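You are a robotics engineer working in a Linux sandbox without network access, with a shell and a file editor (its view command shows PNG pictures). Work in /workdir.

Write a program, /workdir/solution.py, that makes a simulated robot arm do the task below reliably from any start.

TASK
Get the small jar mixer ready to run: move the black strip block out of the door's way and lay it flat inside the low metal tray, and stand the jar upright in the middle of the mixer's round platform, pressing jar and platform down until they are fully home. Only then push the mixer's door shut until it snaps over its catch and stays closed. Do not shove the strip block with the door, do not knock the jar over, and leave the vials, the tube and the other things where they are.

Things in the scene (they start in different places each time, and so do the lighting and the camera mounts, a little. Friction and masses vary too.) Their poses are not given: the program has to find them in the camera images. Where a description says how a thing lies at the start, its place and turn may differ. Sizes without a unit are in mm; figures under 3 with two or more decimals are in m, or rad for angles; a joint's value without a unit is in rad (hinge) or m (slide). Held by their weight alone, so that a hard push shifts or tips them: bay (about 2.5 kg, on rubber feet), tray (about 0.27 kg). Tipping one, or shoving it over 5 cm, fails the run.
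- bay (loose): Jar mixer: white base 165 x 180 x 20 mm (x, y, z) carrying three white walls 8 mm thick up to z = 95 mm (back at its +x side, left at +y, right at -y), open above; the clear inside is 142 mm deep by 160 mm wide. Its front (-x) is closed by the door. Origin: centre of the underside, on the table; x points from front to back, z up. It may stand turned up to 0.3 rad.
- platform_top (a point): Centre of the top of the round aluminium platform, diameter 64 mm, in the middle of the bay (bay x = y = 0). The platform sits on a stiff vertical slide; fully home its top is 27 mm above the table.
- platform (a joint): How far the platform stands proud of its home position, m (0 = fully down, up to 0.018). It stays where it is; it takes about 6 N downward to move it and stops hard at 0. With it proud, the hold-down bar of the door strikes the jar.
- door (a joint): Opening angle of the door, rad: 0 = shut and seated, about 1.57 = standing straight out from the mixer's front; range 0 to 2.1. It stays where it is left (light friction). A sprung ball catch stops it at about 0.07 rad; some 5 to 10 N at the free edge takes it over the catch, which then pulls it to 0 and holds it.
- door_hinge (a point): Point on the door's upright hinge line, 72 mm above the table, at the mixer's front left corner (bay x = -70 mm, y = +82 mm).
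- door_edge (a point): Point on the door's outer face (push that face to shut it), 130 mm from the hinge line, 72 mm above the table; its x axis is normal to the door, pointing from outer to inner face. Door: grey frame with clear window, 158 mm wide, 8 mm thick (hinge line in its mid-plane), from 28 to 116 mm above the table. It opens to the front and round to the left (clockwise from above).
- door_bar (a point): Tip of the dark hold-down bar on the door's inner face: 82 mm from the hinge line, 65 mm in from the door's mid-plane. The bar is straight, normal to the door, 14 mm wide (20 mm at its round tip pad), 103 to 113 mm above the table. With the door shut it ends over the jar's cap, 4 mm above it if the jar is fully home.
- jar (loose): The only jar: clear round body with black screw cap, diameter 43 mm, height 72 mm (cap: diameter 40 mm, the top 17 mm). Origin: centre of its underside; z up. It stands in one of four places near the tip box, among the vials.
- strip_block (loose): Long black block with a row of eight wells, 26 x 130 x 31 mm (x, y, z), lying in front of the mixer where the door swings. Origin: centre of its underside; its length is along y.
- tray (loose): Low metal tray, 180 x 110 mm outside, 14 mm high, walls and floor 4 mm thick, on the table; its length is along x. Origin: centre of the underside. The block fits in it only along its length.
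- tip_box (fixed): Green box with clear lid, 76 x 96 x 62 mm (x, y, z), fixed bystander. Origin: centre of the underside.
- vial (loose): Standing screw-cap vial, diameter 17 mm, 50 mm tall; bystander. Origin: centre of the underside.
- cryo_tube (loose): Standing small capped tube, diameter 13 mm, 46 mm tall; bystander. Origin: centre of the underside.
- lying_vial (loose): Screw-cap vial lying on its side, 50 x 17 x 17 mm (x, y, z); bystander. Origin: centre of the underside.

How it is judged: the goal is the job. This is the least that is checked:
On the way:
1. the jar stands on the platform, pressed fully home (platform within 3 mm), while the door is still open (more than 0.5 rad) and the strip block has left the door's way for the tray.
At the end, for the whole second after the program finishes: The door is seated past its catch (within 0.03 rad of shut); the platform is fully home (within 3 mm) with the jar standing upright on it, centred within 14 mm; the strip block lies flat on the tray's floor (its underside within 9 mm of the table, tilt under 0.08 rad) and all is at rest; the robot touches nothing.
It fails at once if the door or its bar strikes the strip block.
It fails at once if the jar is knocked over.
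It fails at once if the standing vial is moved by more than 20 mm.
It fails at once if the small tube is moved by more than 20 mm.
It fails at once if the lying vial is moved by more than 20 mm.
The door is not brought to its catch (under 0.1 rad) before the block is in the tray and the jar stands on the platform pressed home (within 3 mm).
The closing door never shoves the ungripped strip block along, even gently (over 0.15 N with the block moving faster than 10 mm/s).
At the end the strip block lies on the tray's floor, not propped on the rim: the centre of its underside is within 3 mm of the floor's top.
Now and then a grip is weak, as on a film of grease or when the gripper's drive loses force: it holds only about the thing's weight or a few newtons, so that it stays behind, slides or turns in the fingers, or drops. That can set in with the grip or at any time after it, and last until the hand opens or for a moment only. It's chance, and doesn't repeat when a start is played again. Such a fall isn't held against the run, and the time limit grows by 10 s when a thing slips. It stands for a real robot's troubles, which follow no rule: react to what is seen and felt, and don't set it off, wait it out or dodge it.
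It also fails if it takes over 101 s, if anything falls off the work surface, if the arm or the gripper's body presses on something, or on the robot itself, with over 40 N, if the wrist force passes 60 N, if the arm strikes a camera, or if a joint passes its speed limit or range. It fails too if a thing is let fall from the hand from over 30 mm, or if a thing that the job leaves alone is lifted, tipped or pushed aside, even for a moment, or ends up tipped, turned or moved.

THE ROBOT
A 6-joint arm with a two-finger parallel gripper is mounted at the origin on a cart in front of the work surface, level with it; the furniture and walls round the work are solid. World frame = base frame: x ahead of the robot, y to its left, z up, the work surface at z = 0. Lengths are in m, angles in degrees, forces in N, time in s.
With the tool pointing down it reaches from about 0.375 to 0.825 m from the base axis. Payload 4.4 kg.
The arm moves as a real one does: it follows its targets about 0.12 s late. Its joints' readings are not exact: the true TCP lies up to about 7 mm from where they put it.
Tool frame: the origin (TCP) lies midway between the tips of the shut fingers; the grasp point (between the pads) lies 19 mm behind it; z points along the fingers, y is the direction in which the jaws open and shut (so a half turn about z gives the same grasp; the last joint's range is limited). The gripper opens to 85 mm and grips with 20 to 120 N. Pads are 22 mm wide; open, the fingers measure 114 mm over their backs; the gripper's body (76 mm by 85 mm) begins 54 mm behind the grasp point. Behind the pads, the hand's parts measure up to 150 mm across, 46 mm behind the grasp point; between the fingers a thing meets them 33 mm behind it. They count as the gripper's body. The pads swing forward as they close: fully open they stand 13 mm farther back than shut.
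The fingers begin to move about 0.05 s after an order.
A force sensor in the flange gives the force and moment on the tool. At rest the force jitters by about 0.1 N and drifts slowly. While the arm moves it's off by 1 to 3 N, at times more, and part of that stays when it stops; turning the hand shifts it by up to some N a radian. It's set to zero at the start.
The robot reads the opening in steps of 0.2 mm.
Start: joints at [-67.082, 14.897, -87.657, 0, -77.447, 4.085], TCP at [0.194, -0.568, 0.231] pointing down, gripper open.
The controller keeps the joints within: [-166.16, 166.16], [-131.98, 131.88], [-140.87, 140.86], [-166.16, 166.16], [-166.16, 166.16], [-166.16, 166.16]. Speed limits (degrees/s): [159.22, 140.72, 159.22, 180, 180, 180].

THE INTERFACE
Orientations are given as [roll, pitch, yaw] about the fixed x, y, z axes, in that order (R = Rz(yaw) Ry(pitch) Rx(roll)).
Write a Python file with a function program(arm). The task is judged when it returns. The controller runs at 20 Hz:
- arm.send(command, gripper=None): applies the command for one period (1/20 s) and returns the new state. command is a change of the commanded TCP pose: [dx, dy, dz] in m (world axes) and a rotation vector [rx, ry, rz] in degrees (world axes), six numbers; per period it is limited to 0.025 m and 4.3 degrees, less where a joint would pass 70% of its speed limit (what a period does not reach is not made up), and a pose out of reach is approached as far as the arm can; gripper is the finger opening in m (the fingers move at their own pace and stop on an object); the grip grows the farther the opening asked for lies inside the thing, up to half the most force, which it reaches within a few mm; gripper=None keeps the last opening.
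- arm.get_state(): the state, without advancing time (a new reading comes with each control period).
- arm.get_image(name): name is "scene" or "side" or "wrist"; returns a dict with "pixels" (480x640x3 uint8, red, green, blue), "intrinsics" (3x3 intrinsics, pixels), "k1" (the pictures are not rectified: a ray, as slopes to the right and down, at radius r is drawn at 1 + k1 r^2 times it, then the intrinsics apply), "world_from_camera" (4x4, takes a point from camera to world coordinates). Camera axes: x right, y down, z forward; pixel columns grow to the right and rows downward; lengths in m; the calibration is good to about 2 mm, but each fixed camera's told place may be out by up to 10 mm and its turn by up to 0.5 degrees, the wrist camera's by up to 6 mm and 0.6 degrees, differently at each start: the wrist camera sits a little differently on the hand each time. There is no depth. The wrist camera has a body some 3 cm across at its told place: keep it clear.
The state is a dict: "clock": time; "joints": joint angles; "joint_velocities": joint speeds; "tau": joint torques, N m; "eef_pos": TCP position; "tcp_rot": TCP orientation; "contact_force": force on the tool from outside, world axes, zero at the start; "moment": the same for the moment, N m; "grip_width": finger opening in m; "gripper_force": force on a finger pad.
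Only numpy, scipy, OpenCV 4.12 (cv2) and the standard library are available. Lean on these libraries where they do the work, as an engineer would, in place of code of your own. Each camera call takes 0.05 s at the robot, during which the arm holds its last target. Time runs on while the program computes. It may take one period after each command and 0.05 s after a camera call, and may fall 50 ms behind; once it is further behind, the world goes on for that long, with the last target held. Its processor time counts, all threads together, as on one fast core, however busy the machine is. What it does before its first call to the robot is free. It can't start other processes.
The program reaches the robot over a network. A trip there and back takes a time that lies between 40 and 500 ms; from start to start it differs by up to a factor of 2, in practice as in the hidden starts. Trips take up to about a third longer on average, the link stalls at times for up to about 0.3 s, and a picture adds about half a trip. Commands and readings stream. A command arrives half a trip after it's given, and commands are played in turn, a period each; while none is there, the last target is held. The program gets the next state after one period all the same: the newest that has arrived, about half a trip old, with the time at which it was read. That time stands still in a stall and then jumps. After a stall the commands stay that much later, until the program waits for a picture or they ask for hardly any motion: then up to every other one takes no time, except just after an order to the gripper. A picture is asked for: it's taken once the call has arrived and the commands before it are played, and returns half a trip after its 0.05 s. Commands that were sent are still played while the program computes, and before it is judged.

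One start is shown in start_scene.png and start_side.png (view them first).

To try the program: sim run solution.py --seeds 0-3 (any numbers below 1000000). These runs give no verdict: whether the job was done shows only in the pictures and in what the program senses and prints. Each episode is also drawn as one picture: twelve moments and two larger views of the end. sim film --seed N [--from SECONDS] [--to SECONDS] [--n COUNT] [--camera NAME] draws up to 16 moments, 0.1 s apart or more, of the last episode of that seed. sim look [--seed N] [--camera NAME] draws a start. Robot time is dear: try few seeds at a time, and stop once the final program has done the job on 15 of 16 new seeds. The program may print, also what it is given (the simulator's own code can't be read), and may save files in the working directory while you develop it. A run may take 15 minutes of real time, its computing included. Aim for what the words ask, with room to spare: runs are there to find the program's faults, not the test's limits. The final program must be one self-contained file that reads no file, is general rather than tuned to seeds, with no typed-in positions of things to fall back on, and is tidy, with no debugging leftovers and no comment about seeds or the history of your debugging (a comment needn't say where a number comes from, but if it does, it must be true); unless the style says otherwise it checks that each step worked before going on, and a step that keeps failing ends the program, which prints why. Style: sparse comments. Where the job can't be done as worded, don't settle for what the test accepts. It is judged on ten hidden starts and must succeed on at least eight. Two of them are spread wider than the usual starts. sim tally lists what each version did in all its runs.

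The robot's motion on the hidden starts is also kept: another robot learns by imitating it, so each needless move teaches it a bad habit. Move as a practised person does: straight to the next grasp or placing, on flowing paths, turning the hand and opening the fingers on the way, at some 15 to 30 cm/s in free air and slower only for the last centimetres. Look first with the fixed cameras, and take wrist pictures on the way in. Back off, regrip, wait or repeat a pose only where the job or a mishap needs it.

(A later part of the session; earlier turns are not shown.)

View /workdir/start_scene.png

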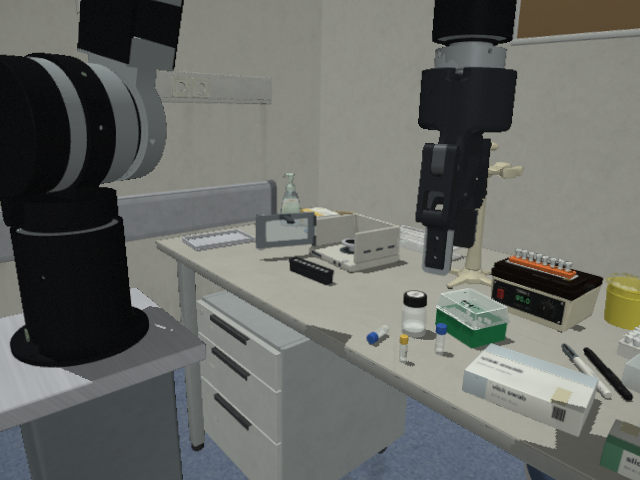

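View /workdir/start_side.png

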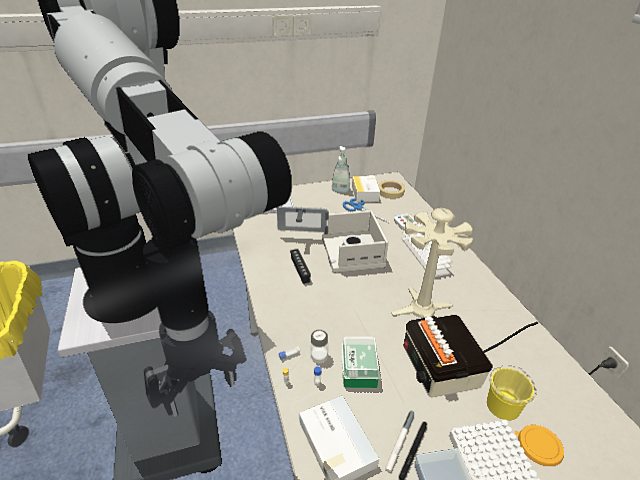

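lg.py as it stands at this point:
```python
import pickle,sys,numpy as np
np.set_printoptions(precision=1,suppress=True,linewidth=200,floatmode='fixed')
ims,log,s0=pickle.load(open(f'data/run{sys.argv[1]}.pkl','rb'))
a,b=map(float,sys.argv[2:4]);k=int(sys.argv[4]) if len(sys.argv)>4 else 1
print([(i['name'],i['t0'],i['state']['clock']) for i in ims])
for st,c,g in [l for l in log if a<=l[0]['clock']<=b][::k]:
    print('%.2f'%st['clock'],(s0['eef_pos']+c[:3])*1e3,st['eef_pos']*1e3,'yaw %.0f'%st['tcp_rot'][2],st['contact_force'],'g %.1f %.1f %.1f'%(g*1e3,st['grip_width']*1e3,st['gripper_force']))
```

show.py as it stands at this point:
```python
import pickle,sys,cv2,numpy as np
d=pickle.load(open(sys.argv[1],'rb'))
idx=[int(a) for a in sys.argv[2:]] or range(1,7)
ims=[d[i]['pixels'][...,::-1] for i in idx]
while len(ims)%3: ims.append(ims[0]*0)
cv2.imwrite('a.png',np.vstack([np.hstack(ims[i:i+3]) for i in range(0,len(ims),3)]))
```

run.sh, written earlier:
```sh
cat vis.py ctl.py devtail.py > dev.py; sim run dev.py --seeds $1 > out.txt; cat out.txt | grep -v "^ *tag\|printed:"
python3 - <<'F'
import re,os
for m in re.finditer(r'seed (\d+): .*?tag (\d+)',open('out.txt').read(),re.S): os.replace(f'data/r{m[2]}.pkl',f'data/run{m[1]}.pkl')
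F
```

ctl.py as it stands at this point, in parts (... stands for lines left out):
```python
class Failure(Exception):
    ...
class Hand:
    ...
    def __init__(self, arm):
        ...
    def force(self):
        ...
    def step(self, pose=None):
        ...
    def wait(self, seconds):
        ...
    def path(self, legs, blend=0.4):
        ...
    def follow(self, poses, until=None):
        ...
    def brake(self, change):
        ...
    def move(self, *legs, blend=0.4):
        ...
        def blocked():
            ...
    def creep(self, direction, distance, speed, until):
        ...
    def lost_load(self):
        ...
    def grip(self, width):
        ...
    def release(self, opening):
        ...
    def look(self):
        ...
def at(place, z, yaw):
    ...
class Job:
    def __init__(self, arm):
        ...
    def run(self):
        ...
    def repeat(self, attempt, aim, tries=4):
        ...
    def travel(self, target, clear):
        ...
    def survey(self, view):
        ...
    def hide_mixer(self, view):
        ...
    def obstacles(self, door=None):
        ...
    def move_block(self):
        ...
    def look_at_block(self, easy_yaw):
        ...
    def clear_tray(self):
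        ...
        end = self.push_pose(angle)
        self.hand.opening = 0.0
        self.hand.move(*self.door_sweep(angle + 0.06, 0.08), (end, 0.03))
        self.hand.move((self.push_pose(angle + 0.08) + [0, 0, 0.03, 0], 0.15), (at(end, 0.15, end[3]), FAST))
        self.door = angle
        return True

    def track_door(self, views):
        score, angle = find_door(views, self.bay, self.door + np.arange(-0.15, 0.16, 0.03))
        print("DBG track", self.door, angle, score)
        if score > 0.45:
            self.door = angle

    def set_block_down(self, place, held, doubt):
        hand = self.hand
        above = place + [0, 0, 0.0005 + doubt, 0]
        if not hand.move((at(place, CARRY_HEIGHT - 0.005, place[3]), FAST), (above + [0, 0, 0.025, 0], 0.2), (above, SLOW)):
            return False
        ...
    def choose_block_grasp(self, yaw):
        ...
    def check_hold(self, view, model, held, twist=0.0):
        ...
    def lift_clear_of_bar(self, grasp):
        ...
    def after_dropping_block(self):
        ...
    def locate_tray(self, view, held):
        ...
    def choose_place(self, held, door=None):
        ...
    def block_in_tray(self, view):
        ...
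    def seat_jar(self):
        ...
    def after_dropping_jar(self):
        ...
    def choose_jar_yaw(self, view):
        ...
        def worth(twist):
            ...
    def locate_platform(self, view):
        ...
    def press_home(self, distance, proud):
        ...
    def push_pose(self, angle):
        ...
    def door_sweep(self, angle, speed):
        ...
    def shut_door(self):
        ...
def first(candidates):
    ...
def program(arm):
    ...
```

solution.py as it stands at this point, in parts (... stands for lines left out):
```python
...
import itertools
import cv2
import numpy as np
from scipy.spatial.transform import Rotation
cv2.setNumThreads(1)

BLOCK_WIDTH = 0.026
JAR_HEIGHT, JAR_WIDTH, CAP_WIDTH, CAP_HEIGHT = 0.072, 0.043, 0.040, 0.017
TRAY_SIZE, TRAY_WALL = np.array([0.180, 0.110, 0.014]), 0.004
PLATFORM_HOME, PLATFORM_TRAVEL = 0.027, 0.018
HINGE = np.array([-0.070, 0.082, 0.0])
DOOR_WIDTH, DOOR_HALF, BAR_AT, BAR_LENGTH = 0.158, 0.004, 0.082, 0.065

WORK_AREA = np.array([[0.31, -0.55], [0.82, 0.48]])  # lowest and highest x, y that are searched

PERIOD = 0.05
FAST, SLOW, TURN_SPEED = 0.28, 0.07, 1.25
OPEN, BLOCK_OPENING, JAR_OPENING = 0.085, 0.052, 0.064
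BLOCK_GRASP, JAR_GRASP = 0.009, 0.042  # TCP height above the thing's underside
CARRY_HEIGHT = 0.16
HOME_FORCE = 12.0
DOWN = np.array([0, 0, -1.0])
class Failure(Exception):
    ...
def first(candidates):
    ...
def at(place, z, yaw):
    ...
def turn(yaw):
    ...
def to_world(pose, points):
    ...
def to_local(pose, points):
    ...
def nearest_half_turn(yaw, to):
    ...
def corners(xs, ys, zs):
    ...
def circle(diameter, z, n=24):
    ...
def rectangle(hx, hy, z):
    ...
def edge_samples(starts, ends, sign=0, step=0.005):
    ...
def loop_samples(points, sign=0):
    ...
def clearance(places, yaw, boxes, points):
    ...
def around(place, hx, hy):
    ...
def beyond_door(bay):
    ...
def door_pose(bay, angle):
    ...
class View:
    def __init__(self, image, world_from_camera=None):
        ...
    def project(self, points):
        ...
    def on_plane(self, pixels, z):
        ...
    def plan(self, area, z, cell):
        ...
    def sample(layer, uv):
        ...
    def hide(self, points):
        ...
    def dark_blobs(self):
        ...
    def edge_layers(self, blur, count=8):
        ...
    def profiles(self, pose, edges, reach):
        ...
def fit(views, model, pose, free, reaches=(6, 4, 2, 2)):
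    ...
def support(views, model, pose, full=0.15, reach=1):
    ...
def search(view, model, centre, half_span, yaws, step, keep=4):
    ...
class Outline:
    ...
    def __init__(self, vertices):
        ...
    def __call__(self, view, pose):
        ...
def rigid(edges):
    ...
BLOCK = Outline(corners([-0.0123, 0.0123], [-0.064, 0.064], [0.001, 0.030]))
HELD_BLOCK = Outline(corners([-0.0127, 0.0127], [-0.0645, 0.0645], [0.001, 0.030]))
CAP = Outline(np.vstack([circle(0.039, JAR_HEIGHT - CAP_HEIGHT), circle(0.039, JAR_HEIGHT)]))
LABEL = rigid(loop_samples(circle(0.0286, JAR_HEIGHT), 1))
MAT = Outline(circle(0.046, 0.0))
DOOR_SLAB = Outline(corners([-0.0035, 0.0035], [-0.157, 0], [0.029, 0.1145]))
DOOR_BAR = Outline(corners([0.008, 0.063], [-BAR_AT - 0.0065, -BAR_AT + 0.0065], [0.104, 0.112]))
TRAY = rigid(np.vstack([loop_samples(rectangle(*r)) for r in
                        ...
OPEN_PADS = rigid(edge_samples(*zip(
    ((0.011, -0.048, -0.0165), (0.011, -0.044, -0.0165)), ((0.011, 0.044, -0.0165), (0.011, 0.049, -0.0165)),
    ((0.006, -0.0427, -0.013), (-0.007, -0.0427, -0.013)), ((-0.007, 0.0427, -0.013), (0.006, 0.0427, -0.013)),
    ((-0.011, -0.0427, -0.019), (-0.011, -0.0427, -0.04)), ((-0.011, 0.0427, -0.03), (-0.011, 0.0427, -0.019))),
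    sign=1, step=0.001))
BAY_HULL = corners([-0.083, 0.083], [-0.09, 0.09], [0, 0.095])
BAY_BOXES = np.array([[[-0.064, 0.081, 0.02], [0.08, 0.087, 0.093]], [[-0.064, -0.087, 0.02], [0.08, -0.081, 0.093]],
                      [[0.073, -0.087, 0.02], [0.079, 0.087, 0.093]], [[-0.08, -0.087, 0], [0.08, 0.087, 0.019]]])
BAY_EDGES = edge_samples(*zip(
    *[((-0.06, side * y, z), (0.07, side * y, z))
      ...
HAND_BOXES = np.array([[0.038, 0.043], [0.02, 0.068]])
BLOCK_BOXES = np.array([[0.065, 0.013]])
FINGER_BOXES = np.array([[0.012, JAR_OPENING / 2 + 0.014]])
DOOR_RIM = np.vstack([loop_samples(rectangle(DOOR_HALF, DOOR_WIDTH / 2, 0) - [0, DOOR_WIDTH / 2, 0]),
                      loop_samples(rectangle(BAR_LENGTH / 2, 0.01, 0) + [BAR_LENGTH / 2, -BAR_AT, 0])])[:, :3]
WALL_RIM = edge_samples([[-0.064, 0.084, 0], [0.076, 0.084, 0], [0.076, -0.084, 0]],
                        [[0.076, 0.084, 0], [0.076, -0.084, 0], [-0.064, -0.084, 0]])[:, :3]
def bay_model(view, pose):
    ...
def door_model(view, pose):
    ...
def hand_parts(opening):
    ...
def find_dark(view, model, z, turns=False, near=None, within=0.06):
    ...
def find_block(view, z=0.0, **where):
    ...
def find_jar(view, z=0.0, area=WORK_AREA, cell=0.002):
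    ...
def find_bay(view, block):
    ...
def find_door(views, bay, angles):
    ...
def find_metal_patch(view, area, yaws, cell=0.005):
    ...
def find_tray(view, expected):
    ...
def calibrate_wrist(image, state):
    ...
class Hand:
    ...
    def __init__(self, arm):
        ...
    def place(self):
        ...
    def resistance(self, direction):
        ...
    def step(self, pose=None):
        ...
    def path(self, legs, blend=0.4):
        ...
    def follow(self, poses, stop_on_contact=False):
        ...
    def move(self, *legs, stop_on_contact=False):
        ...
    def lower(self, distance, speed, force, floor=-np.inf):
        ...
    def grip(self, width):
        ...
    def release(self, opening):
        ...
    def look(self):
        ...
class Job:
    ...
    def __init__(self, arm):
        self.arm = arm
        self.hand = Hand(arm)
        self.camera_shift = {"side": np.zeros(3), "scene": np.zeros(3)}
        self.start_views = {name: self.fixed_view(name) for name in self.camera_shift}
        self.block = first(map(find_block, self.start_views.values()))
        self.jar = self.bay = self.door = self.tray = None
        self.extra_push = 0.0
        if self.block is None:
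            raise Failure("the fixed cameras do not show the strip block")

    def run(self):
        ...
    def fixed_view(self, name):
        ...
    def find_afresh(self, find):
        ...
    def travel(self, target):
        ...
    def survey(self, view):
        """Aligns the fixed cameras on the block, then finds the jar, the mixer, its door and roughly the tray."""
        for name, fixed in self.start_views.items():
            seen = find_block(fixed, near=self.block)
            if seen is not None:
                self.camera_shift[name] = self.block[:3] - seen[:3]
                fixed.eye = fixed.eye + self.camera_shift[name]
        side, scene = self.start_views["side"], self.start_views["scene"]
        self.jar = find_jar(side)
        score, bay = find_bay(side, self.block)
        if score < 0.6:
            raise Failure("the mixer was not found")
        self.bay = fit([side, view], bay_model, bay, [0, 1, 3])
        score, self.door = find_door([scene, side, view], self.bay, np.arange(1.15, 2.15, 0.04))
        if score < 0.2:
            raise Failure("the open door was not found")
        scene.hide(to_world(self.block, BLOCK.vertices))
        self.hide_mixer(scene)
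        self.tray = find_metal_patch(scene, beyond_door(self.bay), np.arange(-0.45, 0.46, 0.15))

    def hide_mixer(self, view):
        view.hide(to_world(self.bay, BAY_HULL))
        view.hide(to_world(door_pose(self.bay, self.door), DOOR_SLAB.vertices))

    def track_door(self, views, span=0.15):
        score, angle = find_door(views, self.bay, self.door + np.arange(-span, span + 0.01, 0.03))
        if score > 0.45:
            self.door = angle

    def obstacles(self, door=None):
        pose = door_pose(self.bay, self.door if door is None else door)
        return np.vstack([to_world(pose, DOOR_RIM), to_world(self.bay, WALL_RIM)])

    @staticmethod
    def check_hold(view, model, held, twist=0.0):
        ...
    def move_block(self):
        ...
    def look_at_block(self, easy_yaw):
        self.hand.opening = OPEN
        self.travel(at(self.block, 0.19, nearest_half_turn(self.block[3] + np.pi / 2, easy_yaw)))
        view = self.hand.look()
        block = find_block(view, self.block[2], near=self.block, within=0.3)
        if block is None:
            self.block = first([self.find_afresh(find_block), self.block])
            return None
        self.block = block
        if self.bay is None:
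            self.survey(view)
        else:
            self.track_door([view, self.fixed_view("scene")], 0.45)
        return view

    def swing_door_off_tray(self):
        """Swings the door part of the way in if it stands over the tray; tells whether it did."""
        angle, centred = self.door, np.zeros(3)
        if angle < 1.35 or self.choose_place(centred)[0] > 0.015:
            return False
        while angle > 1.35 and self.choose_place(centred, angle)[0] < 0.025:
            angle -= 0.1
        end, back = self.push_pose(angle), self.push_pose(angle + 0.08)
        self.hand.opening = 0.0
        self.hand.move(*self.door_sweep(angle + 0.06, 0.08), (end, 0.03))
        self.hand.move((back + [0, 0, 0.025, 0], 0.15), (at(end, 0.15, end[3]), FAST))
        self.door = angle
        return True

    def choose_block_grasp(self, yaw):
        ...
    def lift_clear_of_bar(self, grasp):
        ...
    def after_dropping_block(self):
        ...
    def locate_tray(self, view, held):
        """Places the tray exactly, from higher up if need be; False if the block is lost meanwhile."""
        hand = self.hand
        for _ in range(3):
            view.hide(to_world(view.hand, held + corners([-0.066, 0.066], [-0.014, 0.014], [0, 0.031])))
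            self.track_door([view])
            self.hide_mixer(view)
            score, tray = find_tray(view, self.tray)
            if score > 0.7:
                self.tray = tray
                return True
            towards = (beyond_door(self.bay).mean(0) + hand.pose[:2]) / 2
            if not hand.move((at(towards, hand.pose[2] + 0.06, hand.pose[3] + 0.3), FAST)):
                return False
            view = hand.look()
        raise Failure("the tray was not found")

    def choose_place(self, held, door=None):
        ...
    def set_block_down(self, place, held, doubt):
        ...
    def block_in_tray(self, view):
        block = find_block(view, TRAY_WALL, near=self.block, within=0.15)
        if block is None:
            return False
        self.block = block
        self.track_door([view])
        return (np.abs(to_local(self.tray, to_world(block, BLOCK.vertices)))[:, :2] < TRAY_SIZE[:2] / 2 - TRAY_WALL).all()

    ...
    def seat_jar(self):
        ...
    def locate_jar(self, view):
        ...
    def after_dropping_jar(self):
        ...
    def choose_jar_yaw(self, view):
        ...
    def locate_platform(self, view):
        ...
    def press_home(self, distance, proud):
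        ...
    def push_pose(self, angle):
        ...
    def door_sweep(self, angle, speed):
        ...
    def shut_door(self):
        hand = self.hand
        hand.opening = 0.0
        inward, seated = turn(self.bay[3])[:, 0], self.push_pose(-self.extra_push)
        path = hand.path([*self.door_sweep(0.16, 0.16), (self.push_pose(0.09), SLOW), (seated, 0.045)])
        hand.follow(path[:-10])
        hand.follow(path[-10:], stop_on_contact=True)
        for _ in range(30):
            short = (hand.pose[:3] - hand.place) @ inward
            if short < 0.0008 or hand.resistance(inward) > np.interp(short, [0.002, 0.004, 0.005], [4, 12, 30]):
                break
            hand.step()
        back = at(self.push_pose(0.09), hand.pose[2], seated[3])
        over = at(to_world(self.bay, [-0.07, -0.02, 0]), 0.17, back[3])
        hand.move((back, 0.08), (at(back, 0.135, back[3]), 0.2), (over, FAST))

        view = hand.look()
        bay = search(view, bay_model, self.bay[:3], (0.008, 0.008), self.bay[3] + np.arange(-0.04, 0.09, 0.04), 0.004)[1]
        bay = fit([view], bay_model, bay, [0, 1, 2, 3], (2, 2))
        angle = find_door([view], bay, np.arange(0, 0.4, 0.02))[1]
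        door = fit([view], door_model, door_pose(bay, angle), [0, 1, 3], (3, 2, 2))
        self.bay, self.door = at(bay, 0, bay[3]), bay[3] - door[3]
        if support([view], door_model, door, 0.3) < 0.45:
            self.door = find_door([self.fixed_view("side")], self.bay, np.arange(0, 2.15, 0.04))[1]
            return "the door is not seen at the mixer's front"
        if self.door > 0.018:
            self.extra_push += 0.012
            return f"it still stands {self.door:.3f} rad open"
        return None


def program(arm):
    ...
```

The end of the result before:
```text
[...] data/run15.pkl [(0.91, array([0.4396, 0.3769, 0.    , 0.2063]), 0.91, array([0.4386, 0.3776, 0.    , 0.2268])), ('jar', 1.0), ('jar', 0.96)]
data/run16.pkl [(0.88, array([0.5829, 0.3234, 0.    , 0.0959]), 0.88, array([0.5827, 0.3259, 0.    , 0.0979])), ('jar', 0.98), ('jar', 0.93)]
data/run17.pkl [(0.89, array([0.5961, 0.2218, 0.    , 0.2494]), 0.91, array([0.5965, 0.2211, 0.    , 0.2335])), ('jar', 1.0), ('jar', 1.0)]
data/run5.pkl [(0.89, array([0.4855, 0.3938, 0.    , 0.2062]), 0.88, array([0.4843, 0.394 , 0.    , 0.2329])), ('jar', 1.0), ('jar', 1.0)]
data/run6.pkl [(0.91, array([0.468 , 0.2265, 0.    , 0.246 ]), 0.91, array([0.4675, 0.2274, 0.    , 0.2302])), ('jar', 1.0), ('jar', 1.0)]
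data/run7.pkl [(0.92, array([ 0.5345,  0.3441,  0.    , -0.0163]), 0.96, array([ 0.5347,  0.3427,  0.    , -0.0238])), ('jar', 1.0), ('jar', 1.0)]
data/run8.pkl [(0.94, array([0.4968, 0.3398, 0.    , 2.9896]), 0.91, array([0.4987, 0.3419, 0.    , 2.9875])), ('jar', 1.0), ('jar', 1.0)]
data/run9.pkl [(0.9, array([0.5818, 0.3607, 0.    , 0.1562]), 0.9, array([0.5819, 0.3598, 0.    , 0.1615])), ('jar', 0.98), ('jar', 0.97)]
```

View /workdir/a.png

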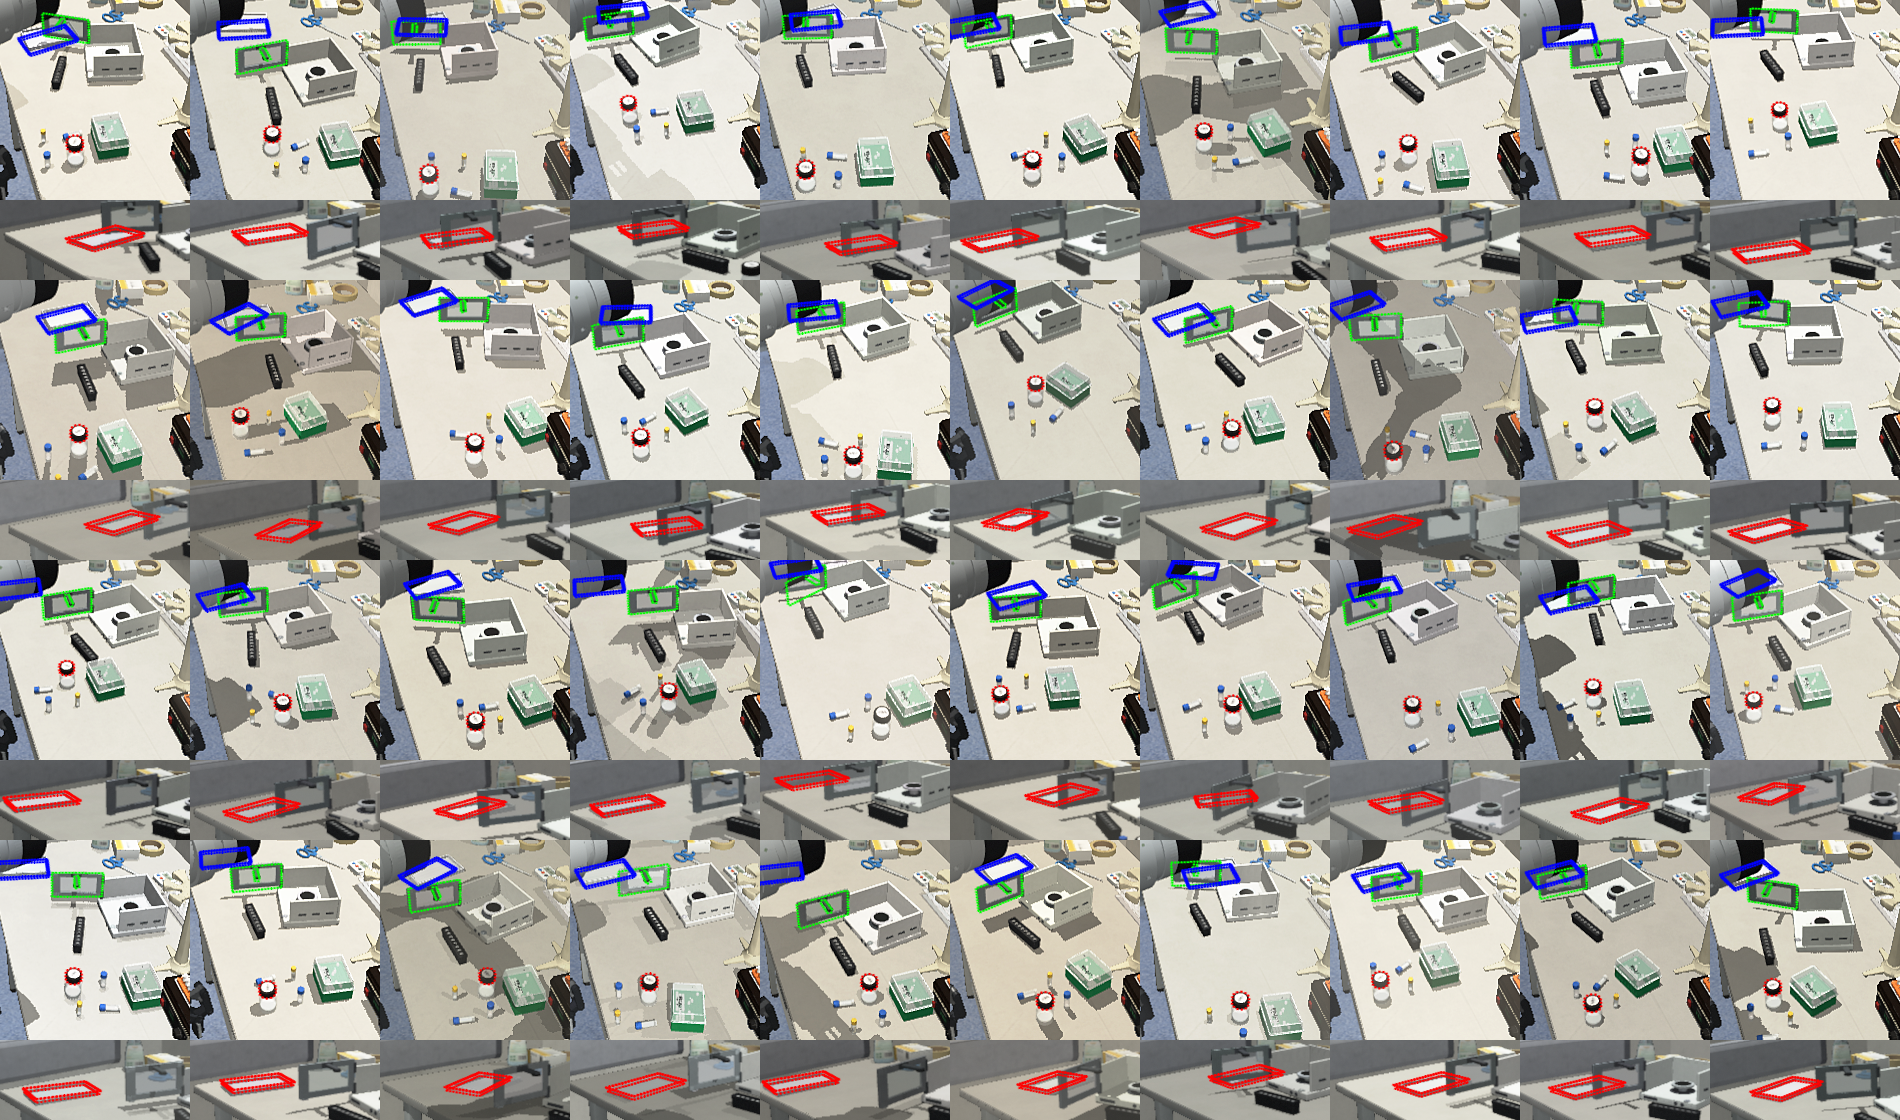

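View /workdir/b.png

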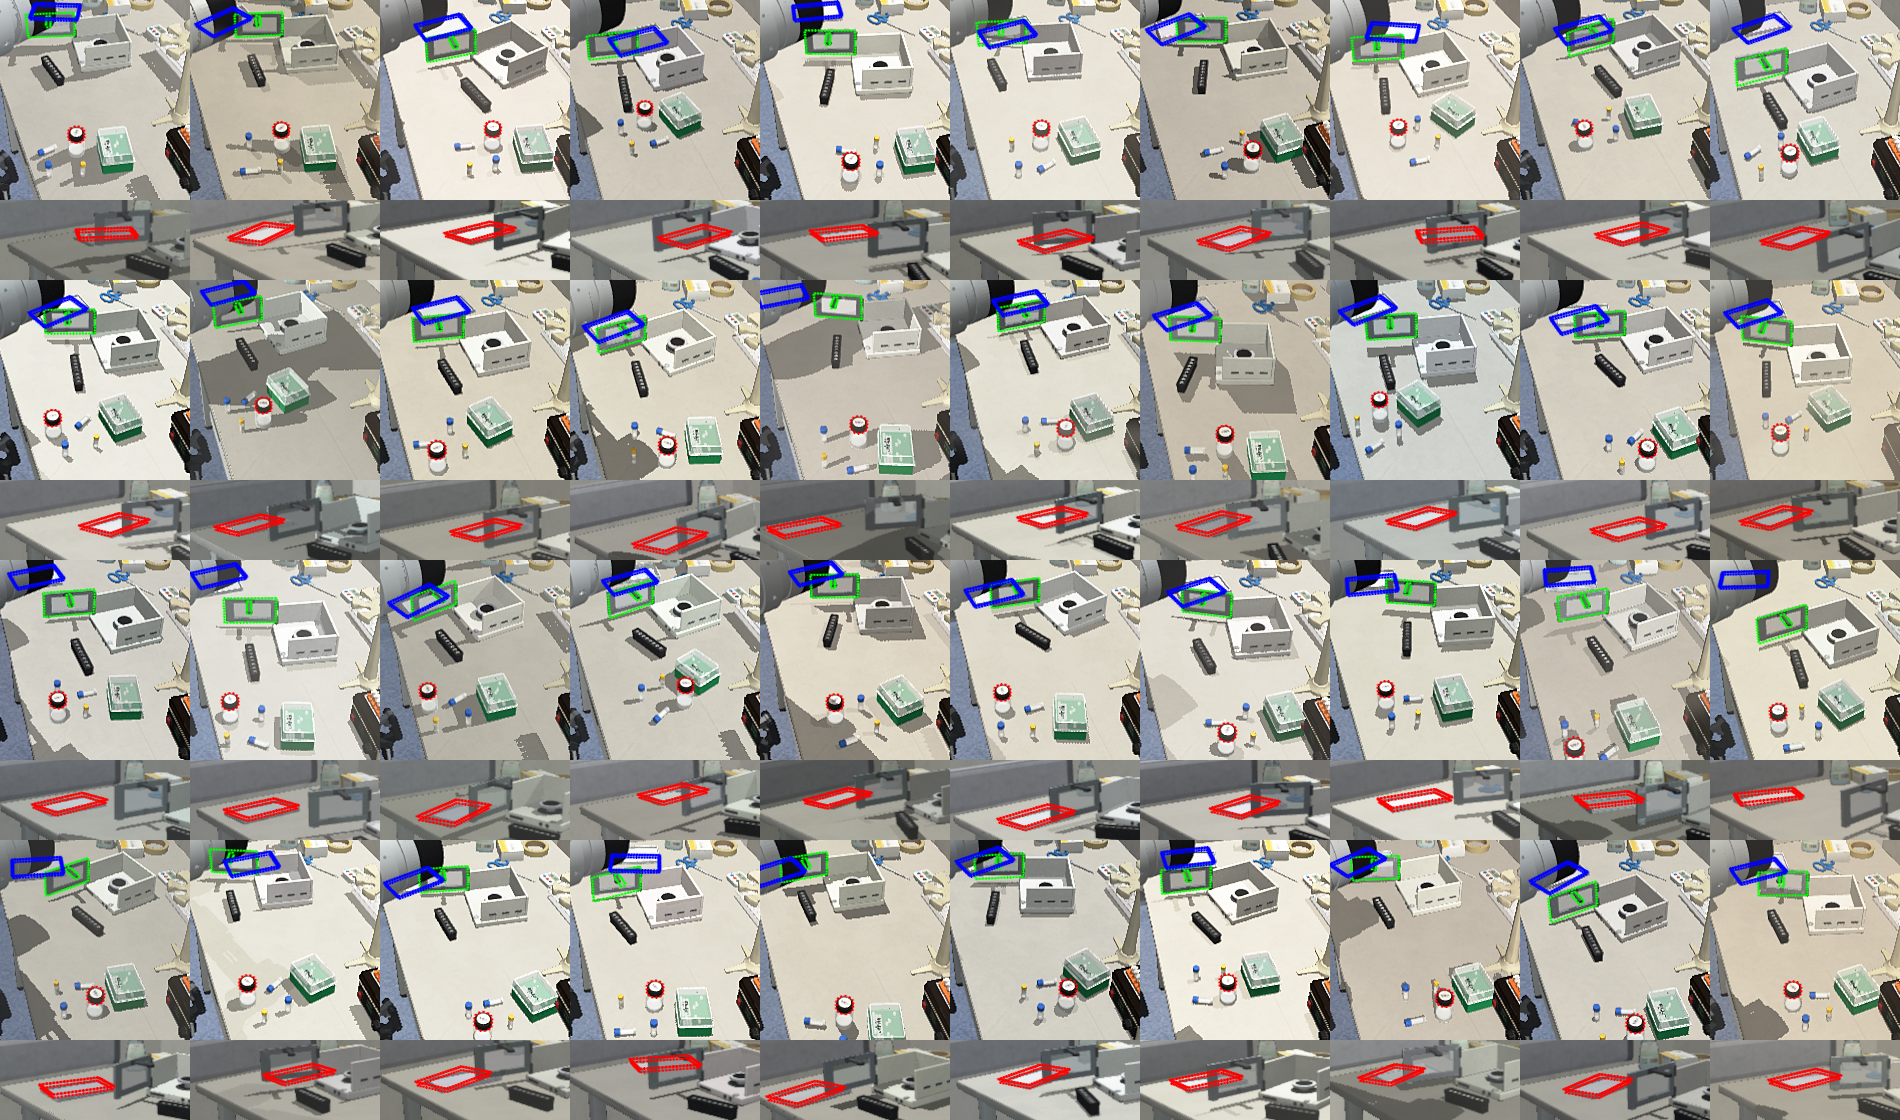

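```bash
cd /workdir; python3 - <<'E'
s=open('solution.py').read()
s=s.replace("self.jar = find_jar(side)","self.jar = first(map(find_jar, (side, scene)))")
s=s.replace('''        score, self.door = find_door([scene, side, view], self.bay, np.arange(1.15, 2.15, 0.04))
        if score < 0.2:''','''        self.door_support, self.door = find_door([scene, side, view], self.bay, OPEN_DOOR_ANGLES)
        if self.door_support < 0.2:''')
a=s.index("    def track_door");b=s.index("    def obstacles")
s=s[:a]+'''    def track_door(self, views):
        score, angle = find_door(views, self.bay, OPEN_DOOR_ANGLES)
        if score > (0.45 if abs(angle - self.door) < 0.15 else 0.55):
            self.door_support, self.door = score, angle

'''+s[b:]
s=s.replace('self.track_door([view, self.fixed_view("scene")], 0.45)','self.track_door([view])')
s=s.replace("        self.extra_push = 0.0\n","        self.door_support = self.extra_push = 0.0\n")
s=s.replace("DOOR_WIDTH, DOOR_HALF, BAR_AT, BAR_LENGTH = 0.158, 0.004, 0.082, 0.065\n","DOOR_WIDTH, DOOR_HALF, BAR_AT, BAR_LENGTH = 0.158, 0.004, 0.082, 0.065\nOPEN_DOOR_ANGLES = np.arange(1.15, 2.15, 0.04)\n")
s=s.replace('''        hand.opening = 0.0
        inward,''','''        if self.door_support < 0.55:
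            self.track_door([self.fixed_view("side")])
        hand.opening = 0.0
        inward,''')
s=s.replace('''            self.door = find_door([self.fixed_view("side")], self.bay, np.arange(0, 2.15, 0.04))[1]''','''            self.door_support, self.door = find_door([self.fixed_view("side")], self.bay, np.arange(0, 2.15, 0.04))''')
s=s.replace("        self.bay, self.door = at(bay, 0, bay[3]), bay[3] - door[3]\n","        self.bay, self.door, self.door_support = at(bay, 0, bay[3]), bay[3] - door[3], 1.0\n")
open('solution.py','w').write(s)
s=open('devtail.py').read()
s+='''
def _wrap(name,show):
    f=getattr(Job,name)
    def g(self,*a,**k):
        r=f(self,*a,**k);print('.',name,show(self,r));return r
    setattr(Job,name,g)
_wrap('survey',lambda s,r:(s.bay,round(s.door,2),round(float(s.door_support),2),s.tray))
_wrap('locate_tray',lambda s,r:(s.tray,round(s.door,2),round(float(s.door_support),2),round(s.choose_place(np.zeros(3))[0],3)))
_wrap('block_in_tray',lambda s,r:to_local(s.tray,s.block[:3]))
_wrap('seat_jar',lambda s,r:None if s.jar is None else to_local(s.bay,s.jar[:3]))
_wrap('shut_door',lambda s,r:(round(s.door,3),to_local(s.bay,s.jar[:3])))
_ch=Job.check_hold
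def _c(v,m,h,*a):
    r=_ch(v,m,h,*a)
    if r[1]: print('. slid',h,r)
    return r
Job.check_hold=staticmethod(_c)
'''
open('devtail.py','w').write(s)
E
sed -i 's/cat vis.py ctl.py devtail.py/cat solution.py devtail.py $2/; s/grep -v "^ \*tag\\|printed:"/grep -v "^ *tag\\|printed:" | sed "s,np.float64,,g;s,array,,g;s,(forces.*limit),,"/' run.sh; cat run.sh | head -1; bash run.sh 100,124,103,136,118
```

```text
cat solution.py devtail.py $2 > dev.py; sim run dev.py --seeds $1 > out.txt; cat out.txt | grep -v "^ *tag\|printed:" | sed "s,np.float64,,g;s,array,,g;s,(forces.*limit),,"
seed 100: ran (36.15 s, 0.51 s of it while the program computed)
  peaks : {'wrist_N': 29.68, 'joint_speed': 0.36}
    . survey (([ 0.6603,  0.0173,  0.    , -0.2731]), (1.95), 0.77, ([ 0.505 ,  0.2123,  0.    , -0.    ]))
    . locate_tray (([0.5127, 0.2275, 0.    , 0.045 ]), (1.4), 0.49, (0.027))
    . block_in_tray [0.0012 0.0002 0.004 ]
    . seat_jar [-0.0007  0.0005  0.0287]
    . shut_door ((-0.003), ([-0.001 ,  0.0013,  0.0287]))
    Done: block in the tray, jar pressed home, door shut.
seed 124: ran (30.97 s, 0.59 s of it while the program computed)
  peaks : {'wrist_N': 28.73, 'joint_speed': 0.3}
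    . survey (([0.6294, 0.1452, 0.    , 0.1621]), (1.82), 0.66, ([ 0.62  ,  0.3902,  0.    , -0.45  ]))
    . locate_tray (([ 0.5869,  0.3562,  0.    , -0.1304]), (1.82), 0.66, (0.06))
    . block_in_tray [ 0.0022 -0.0003  0.004 ]
    . seat_jar [0.0005 0.0006 0.0296]
    . shut_door ((0.007), ([-0.0001,  0.0008,  0.0296]))
    Done: block in the tray, jar pressed home, door shut.
    WEAK (6.9, 11) (9.1, 11) (10.9, 11)
seed 103: ran (29.6 s, 0.61 s of it while the program computed)
  peaks : {'wrist_N': 25.07, 'joint_speed': 0.34}
    . survey (([0.6266, 0.1202, 0.    , 0.2116]), (1.83), 0.78, ([ 0.545 ,  0.3502,  0.    , -0.15  ]))
    . locate_tray (([0.5593, 0.3617, 0.    , 0.2358]), (1.85), 0.62, (0.098))
    . block_in_tray [ 0.0006 -0.0001  0.004 ]
    . seat_jar [-0.0008  0.0004  0.0276]
    . shut_door ((-0.0), ([-0.0014,  0.0008,  0.0276]))
    Done: block in the tray, jar pressed home, door shut.
seed 136: ran (25.88 s, 0.37 s of it while the program computed)
  peaks : {'wrist_N': 26.65, 'joint_speed': 0.29}
    . survey (([ 0.6431,  0.0715,  0.    , -0.0857]), (1.8), 0.76, ([ 0.57  ,  0.2515,  0.    , -0.    ]))
    . locate_tray (([0.5841, 0.2796, 0.    , 0.023 ]), (1.83), 0.57, (0.04))
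    . block_in_tray [0.0007 0.0011 0.004 ]
    . seat_jar None
    Trying to stand the jar on the platform and press it home: the jar does not stand on the platform
    . seat_jar None
    Trying to stand the jar on the platform and press it home: the fixed cameras do not show the jar standing
    . seat_jar None
    Trying to stand the jar on the platform and press it home: the fixed cameras do not show the jar standing
    . seat_jar None
    Trying to stand the jar on the platform and press it home: the fixed cameras do not show the jar standing
    Stopped: could not stand the jar on the platform and press it home
seed 118: ran (28.52 s, 0.58 s of it while the program computed)
  peaks : {'wrist_N': 23.38, 'joint_speed': 0.25}
    . survey (([ 0.6423,  0.0143,  0.    , -0.1809]), (1.76), 0.72, ([0.43  , 0.2593, 0.    , 0.15  ]))
    . locate_tray (([ 0.437 ,  0.2571,  0.    , -0.0432]), (1.76), 0.72, (0.027))
    . block_in_tray [-0.0006  0.0056  0.004 ]
    . seat_jar [-0.0009  0.001   0.0296]
    . shut_door ((-0.001), ([-0.0011,  0.0016,  0.0296]))
    Done: block in the tray, jar pressed home, door shut.
    WEAK (6.3, 25) (8.5, 25) (10.1, 25)
seed 100 drawn, picture: /workdir/pics/film_33_100.png
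seed 103 drawn, picture: /workdir/pics/film_33_103.png
seed 118 drawn, picture: /workdir/pics/film_33_118.png
seed 124 drawn, picture: /workdir/pics/film_33_124.png
seed 136 drawn, picture: /workdir/pics/film_33_136.png
5 run
```

View /workdir/pics/film_33_136.png

```bash
cd /workdir; python3 lg.py 136 16.5 25 3; python3 show.py <(python3 -c "
import pickle,sys
sys.stdout.buffer.write(pickle.dumps(pickle.load(open('data/run136.pkl','rb'))[0]))") 6 7 8 9 10 11
```

View /workdir/a.png

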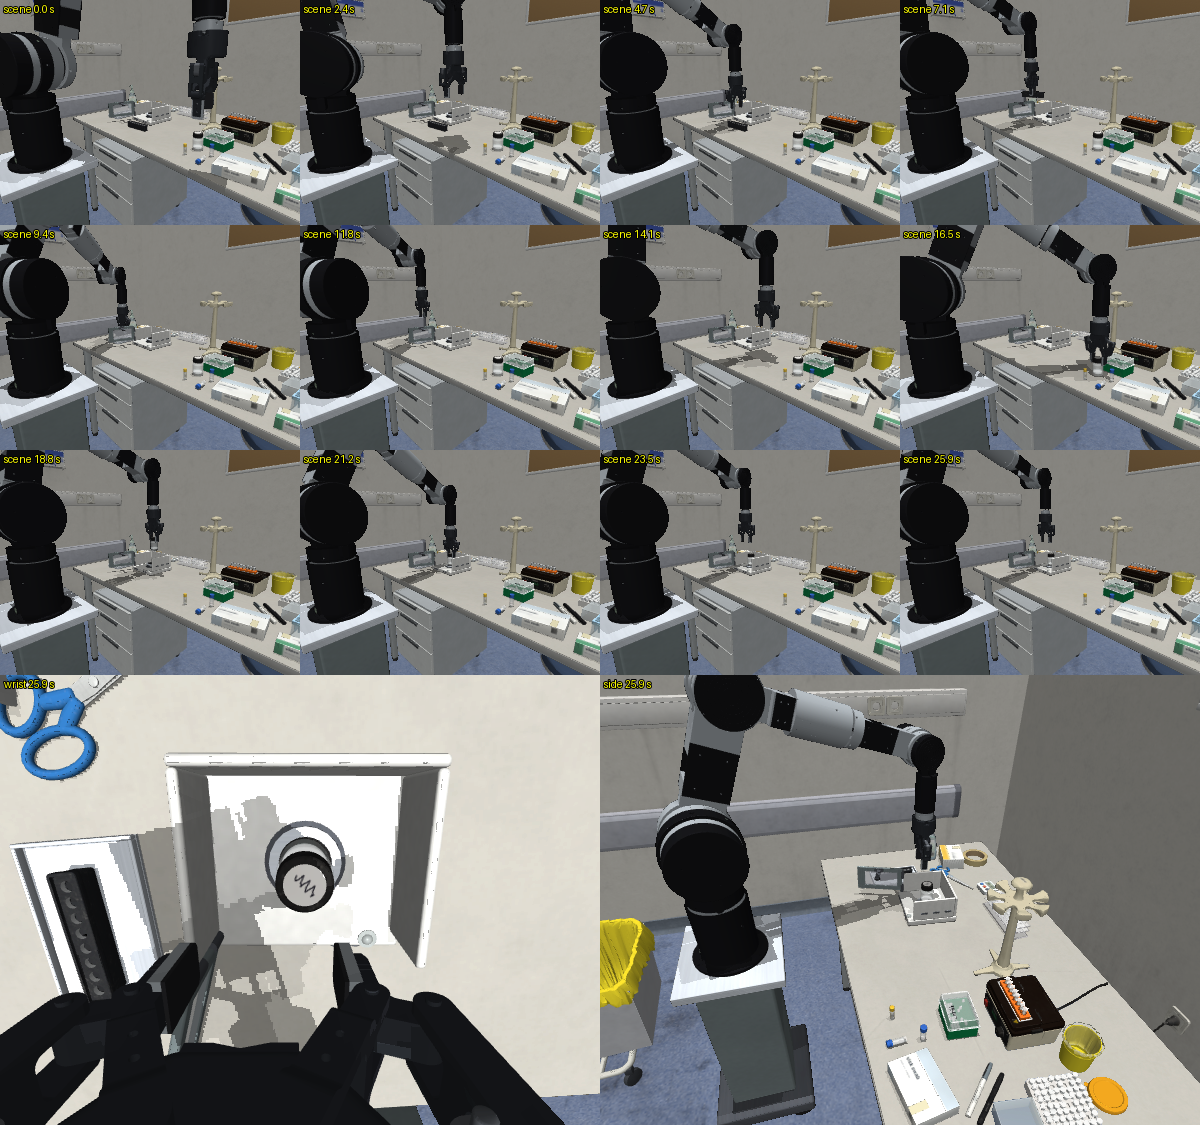

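```text
[('wrist', 0.0, 0.15), ('side', 0.15, 0.325), ('scene', 0.325, 0.55), ('wrist', 3.3833, 3.7), ('wrist', 7.85, 8.125), ('wrist', 11.5333, 11.875), ('wrist', 14.7, 15.025), ('wrist', 19.0583, 19.2917), ('wrist', 23.0417, 23.3167), ('side', 23.3167, 23.5417), ('scene', 23.5417, 23.75), ('side', 23.75, 23.95), ('scene', 23.95, 24.15), ('side', 24.15, 24.325), ('scene', 24.325, 24.5417)]
16.53 [ 485.3 -367.7   45.0] [ 484.9 -367.7   41.8] yaw -5 [ 1.8 -0.7  0.3] g 38.8 43.4 0.0
16.68 [ 485.3 -367.7   46.1] [ 485.0 -367.7   41.9] yaw -5 [ 1.8 -0.7 17.3] g 38.5 39.5 31.1
16.83 [ 485.3 -367.7   58.3] [ 485.0 -367.7   42.0] yaw -5 [ 1.4 -0.5 13.9] g 37.7 39.3 38.0
16.97 [ 485.3 -367.7   85.0] [ 484.1 -367.1   43.9] yaw -5 [ 0.5 -1.5 -2.7] g 36.4 38.8 55.1
17.13 [ 486.2 -364.7  114.5] [ 479.0 -363.8   61.9] yaw -5 [-0.5 -1.1 -2.8] g 34.1 38.8 60.2
17.28 [ 491.3 -346.7  141.9] [ 482.8 -365.6   97.0] yaw -5 [-0.5  0.1 -3.3] g 30.1 38.8 60.2
17.43 [ 500.3 -315.2  164.9] [ 486.9 -359.2  127.1] yaw -5 [ 1.1 -2.4 -2.5] g 27.5 38.8 60.2
17.58 [ 510.8 -278.4  175.8] [ 496.6 -334.7  155.7] yaw -5 [ 0.0 -3.7 -1.2] g 27.5 38.8 60.2
17.73 [ 522.1 -238.3  177.0] [ 509.9 -303.6  177.6] yaw -5 [ 0.5 -1.1 -0.4] g 27.5 38.8 60.3
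17.88 [ 533.6 -198.0  177.0] [ 521.7 -262.1  185.1] yaw -5 [ 0.9 -1.4 -2.0] g 27.5 38.8 60.3
18.02 [ 545.1 -157.6  177.0] [ 531.0 -222.9  183.6] yaw -5 [-0.6 -1.3 -2.2] g 27.5 38.8 60.3
18.18 [ 556.6 -117.2  177.0] [ 541.6 -181.9  182.6] yaw -5 [ 1.3 -1.0  0.0] g 27.5 38.8 60.3
18.33 [568.1 -76.8 177.0] [ 553.4 -139.0  182.6] yaw -5 [ 2.0 -1.8 -1.1] g 27.5 38.8 60.3
18.48 [579.6 -36.4 177.0] [562.2 -98.1 182.3] yaw -5 [ 0.7 -2.1 -3.2] g 27.5 38.8 60.3
18.62 [591.1   4.0 177.0] [572.6 -59.9 182.7] yaw -5 [ 1.5  0.4 -0.1] g 27.5 38.8 60.3
18.78 [601.5  40.4 177.0] [584.9 -17.3 182.9] yaw -5 [ 1.9 -0.4 -2.2] g 27.5 38.8 60.3
18.93 [606.4  57.7 177.0] [596.0  22.2 182.4] yaw -5 [ 0.9 -0.8 -1.8] g 27.5 38.8 60.3
19.06 [606.9  59.5 177.0] [603.4  47.9 181.7] yaw -5 [ 1.0 -0.4 -3.4] g 27.5 38.8 60.3
19.45 [609.8  60.7 173.6] [606.6  59.2 177.8] yaw -5 [ 0.8 -0.9 -2.0] g 27.5 38.8 60.3
19.60 [624.2  66.5 155.1] [607.0  59.3 177.7] yaw -5 [ 0.2 -0.9 -1.3] g 27.5 38.8 60.3
19.68 [638.7  72.4 127.3] [609.2  59.7 176.2] yaw -5 [-0.4 -1.3 -0.1] g 27.5 38.8 60.3
19.90 [641.5  73.6 103.7] [628.9  66.6 148.9] yaw -5 [ 3.0 -0.0 -2.2] g 27.5 38.8 60.2
20.04 [641.5  73.6  89.2] [629.6  68.0 136.3] yaw -4 [-0.1 -0.7 -2.7] g 27.5 38.8 60.2
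20.20 [641.5  73.6  82.0] [642.2  72.9 124.4] yaw -4 [ 1.9 -0.1  0.7] g 27.5 38.8 60.3
20.35 [641.5  73.6  77.3] [645.6  74.1 100.6] yaw -4 [ 1.3 -1.1 -1.8] g 27.5 38.8 60.3
20.50 [641.5  73.6  73.2] [642.6  73.6  84.8] yaw -4 [ 0.3 -1.2 -2.8] g 27.5 38.8 60.3
20.64 [641.5  73.6  71.1] [641.8  73.4  80.9] yaw -4 [ 0.1 -1.4  2.2] g 27.5 38.8 60.7
20.79 [641.5  73.6  70.9] [643.5  73.8  79.7] yaw -4 [ 0.6 -1.8  2.6] g 27.5 38.8 60.7
20.95 [641.5  73.6  70.3] [642.9  73.6  75.0] yaw -4 [ 1.4 -1.3  2.2] g 27.5 38.8 60.6
21.08 [641.5  73.6  69.7] [641.5  73.4  71.3] yaw -4 [ 1.6 -1.2  1.6] g 27.5 38.8 60.6
21.25 [641.5  73.6  69.1] [641.4  73.4  70.5] yaw -4 [ 1.3 -2.1  2.1] g 27.5 38.8 60.6
21.40 [641.5  73.6  68.5] [641.6  73.4  70.4] yaw -4 [ 0.8 -1.5  2.6] g 27.5 38.8 60.7
21.47 [641.5  73.6  67.9] [641.6  73.4  70.3] yaw -4 [ 0.9 -1.3  2.4] g 27.5 38.8 60.7
21.69 [641.5  73.6  67.7] [641.9  73.5  70.0] yaw -4 [ 0.8 -1.3  2.4] g 27.5 38.8 60.7
21.84 [641.5  73.6  67.1] [642.0  73.4  69.1] yaw -4 [ 0.9 -0.8 20.5] g 27.5 38.8 62.4
21.99 [641.5  73.6  68.6] [642.1  73.5  69.0] yaw -4 [ 0.2 -1.6 26.6] g 64.0 38.8 63.1
22.15 [641.5  73.6  68.6] [642.0  73.5  68.8] yaw -4 [ 1.2 -1.0  0.2] g 64.0 41.1 0.1
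22.30 [641.5  73.6  69.7] [642.0  73.5  68.8] yaw -4 [ 1.3 -0.7  0.5] g 64.0 62.6 0.0
22.44 [641.5  73.6  81.9] [642.0  73.5  68.8] yaw -4 [ 1.5 -0.8  0.2] g 64.0 64.0 0.0
22.57 [639.2  76.2 109.5] [642.0  73.5  68.8] yaw -4 [ 1.5 -0.7  0.1] g 64.0 64.0 0.0
22.74 [630.8  85.9 140.4] [635.2  72.2  72.7] yaw -4 [ 2.3 -1.6 -0.6] g 64.0 64.0 0.0
22.88 [624.1  93.6 157.6] [632.4  73.2  95.4] yaw -4 [ 0.9 -2.0 -0.7] g 64.0 64.0 0.0
23.04 [623.1  94.8 160.0] [630.2  83.9 137.9] yaw -4 [ 0.6 -3.8  0.3] g 64.0 64.0 0.0
```

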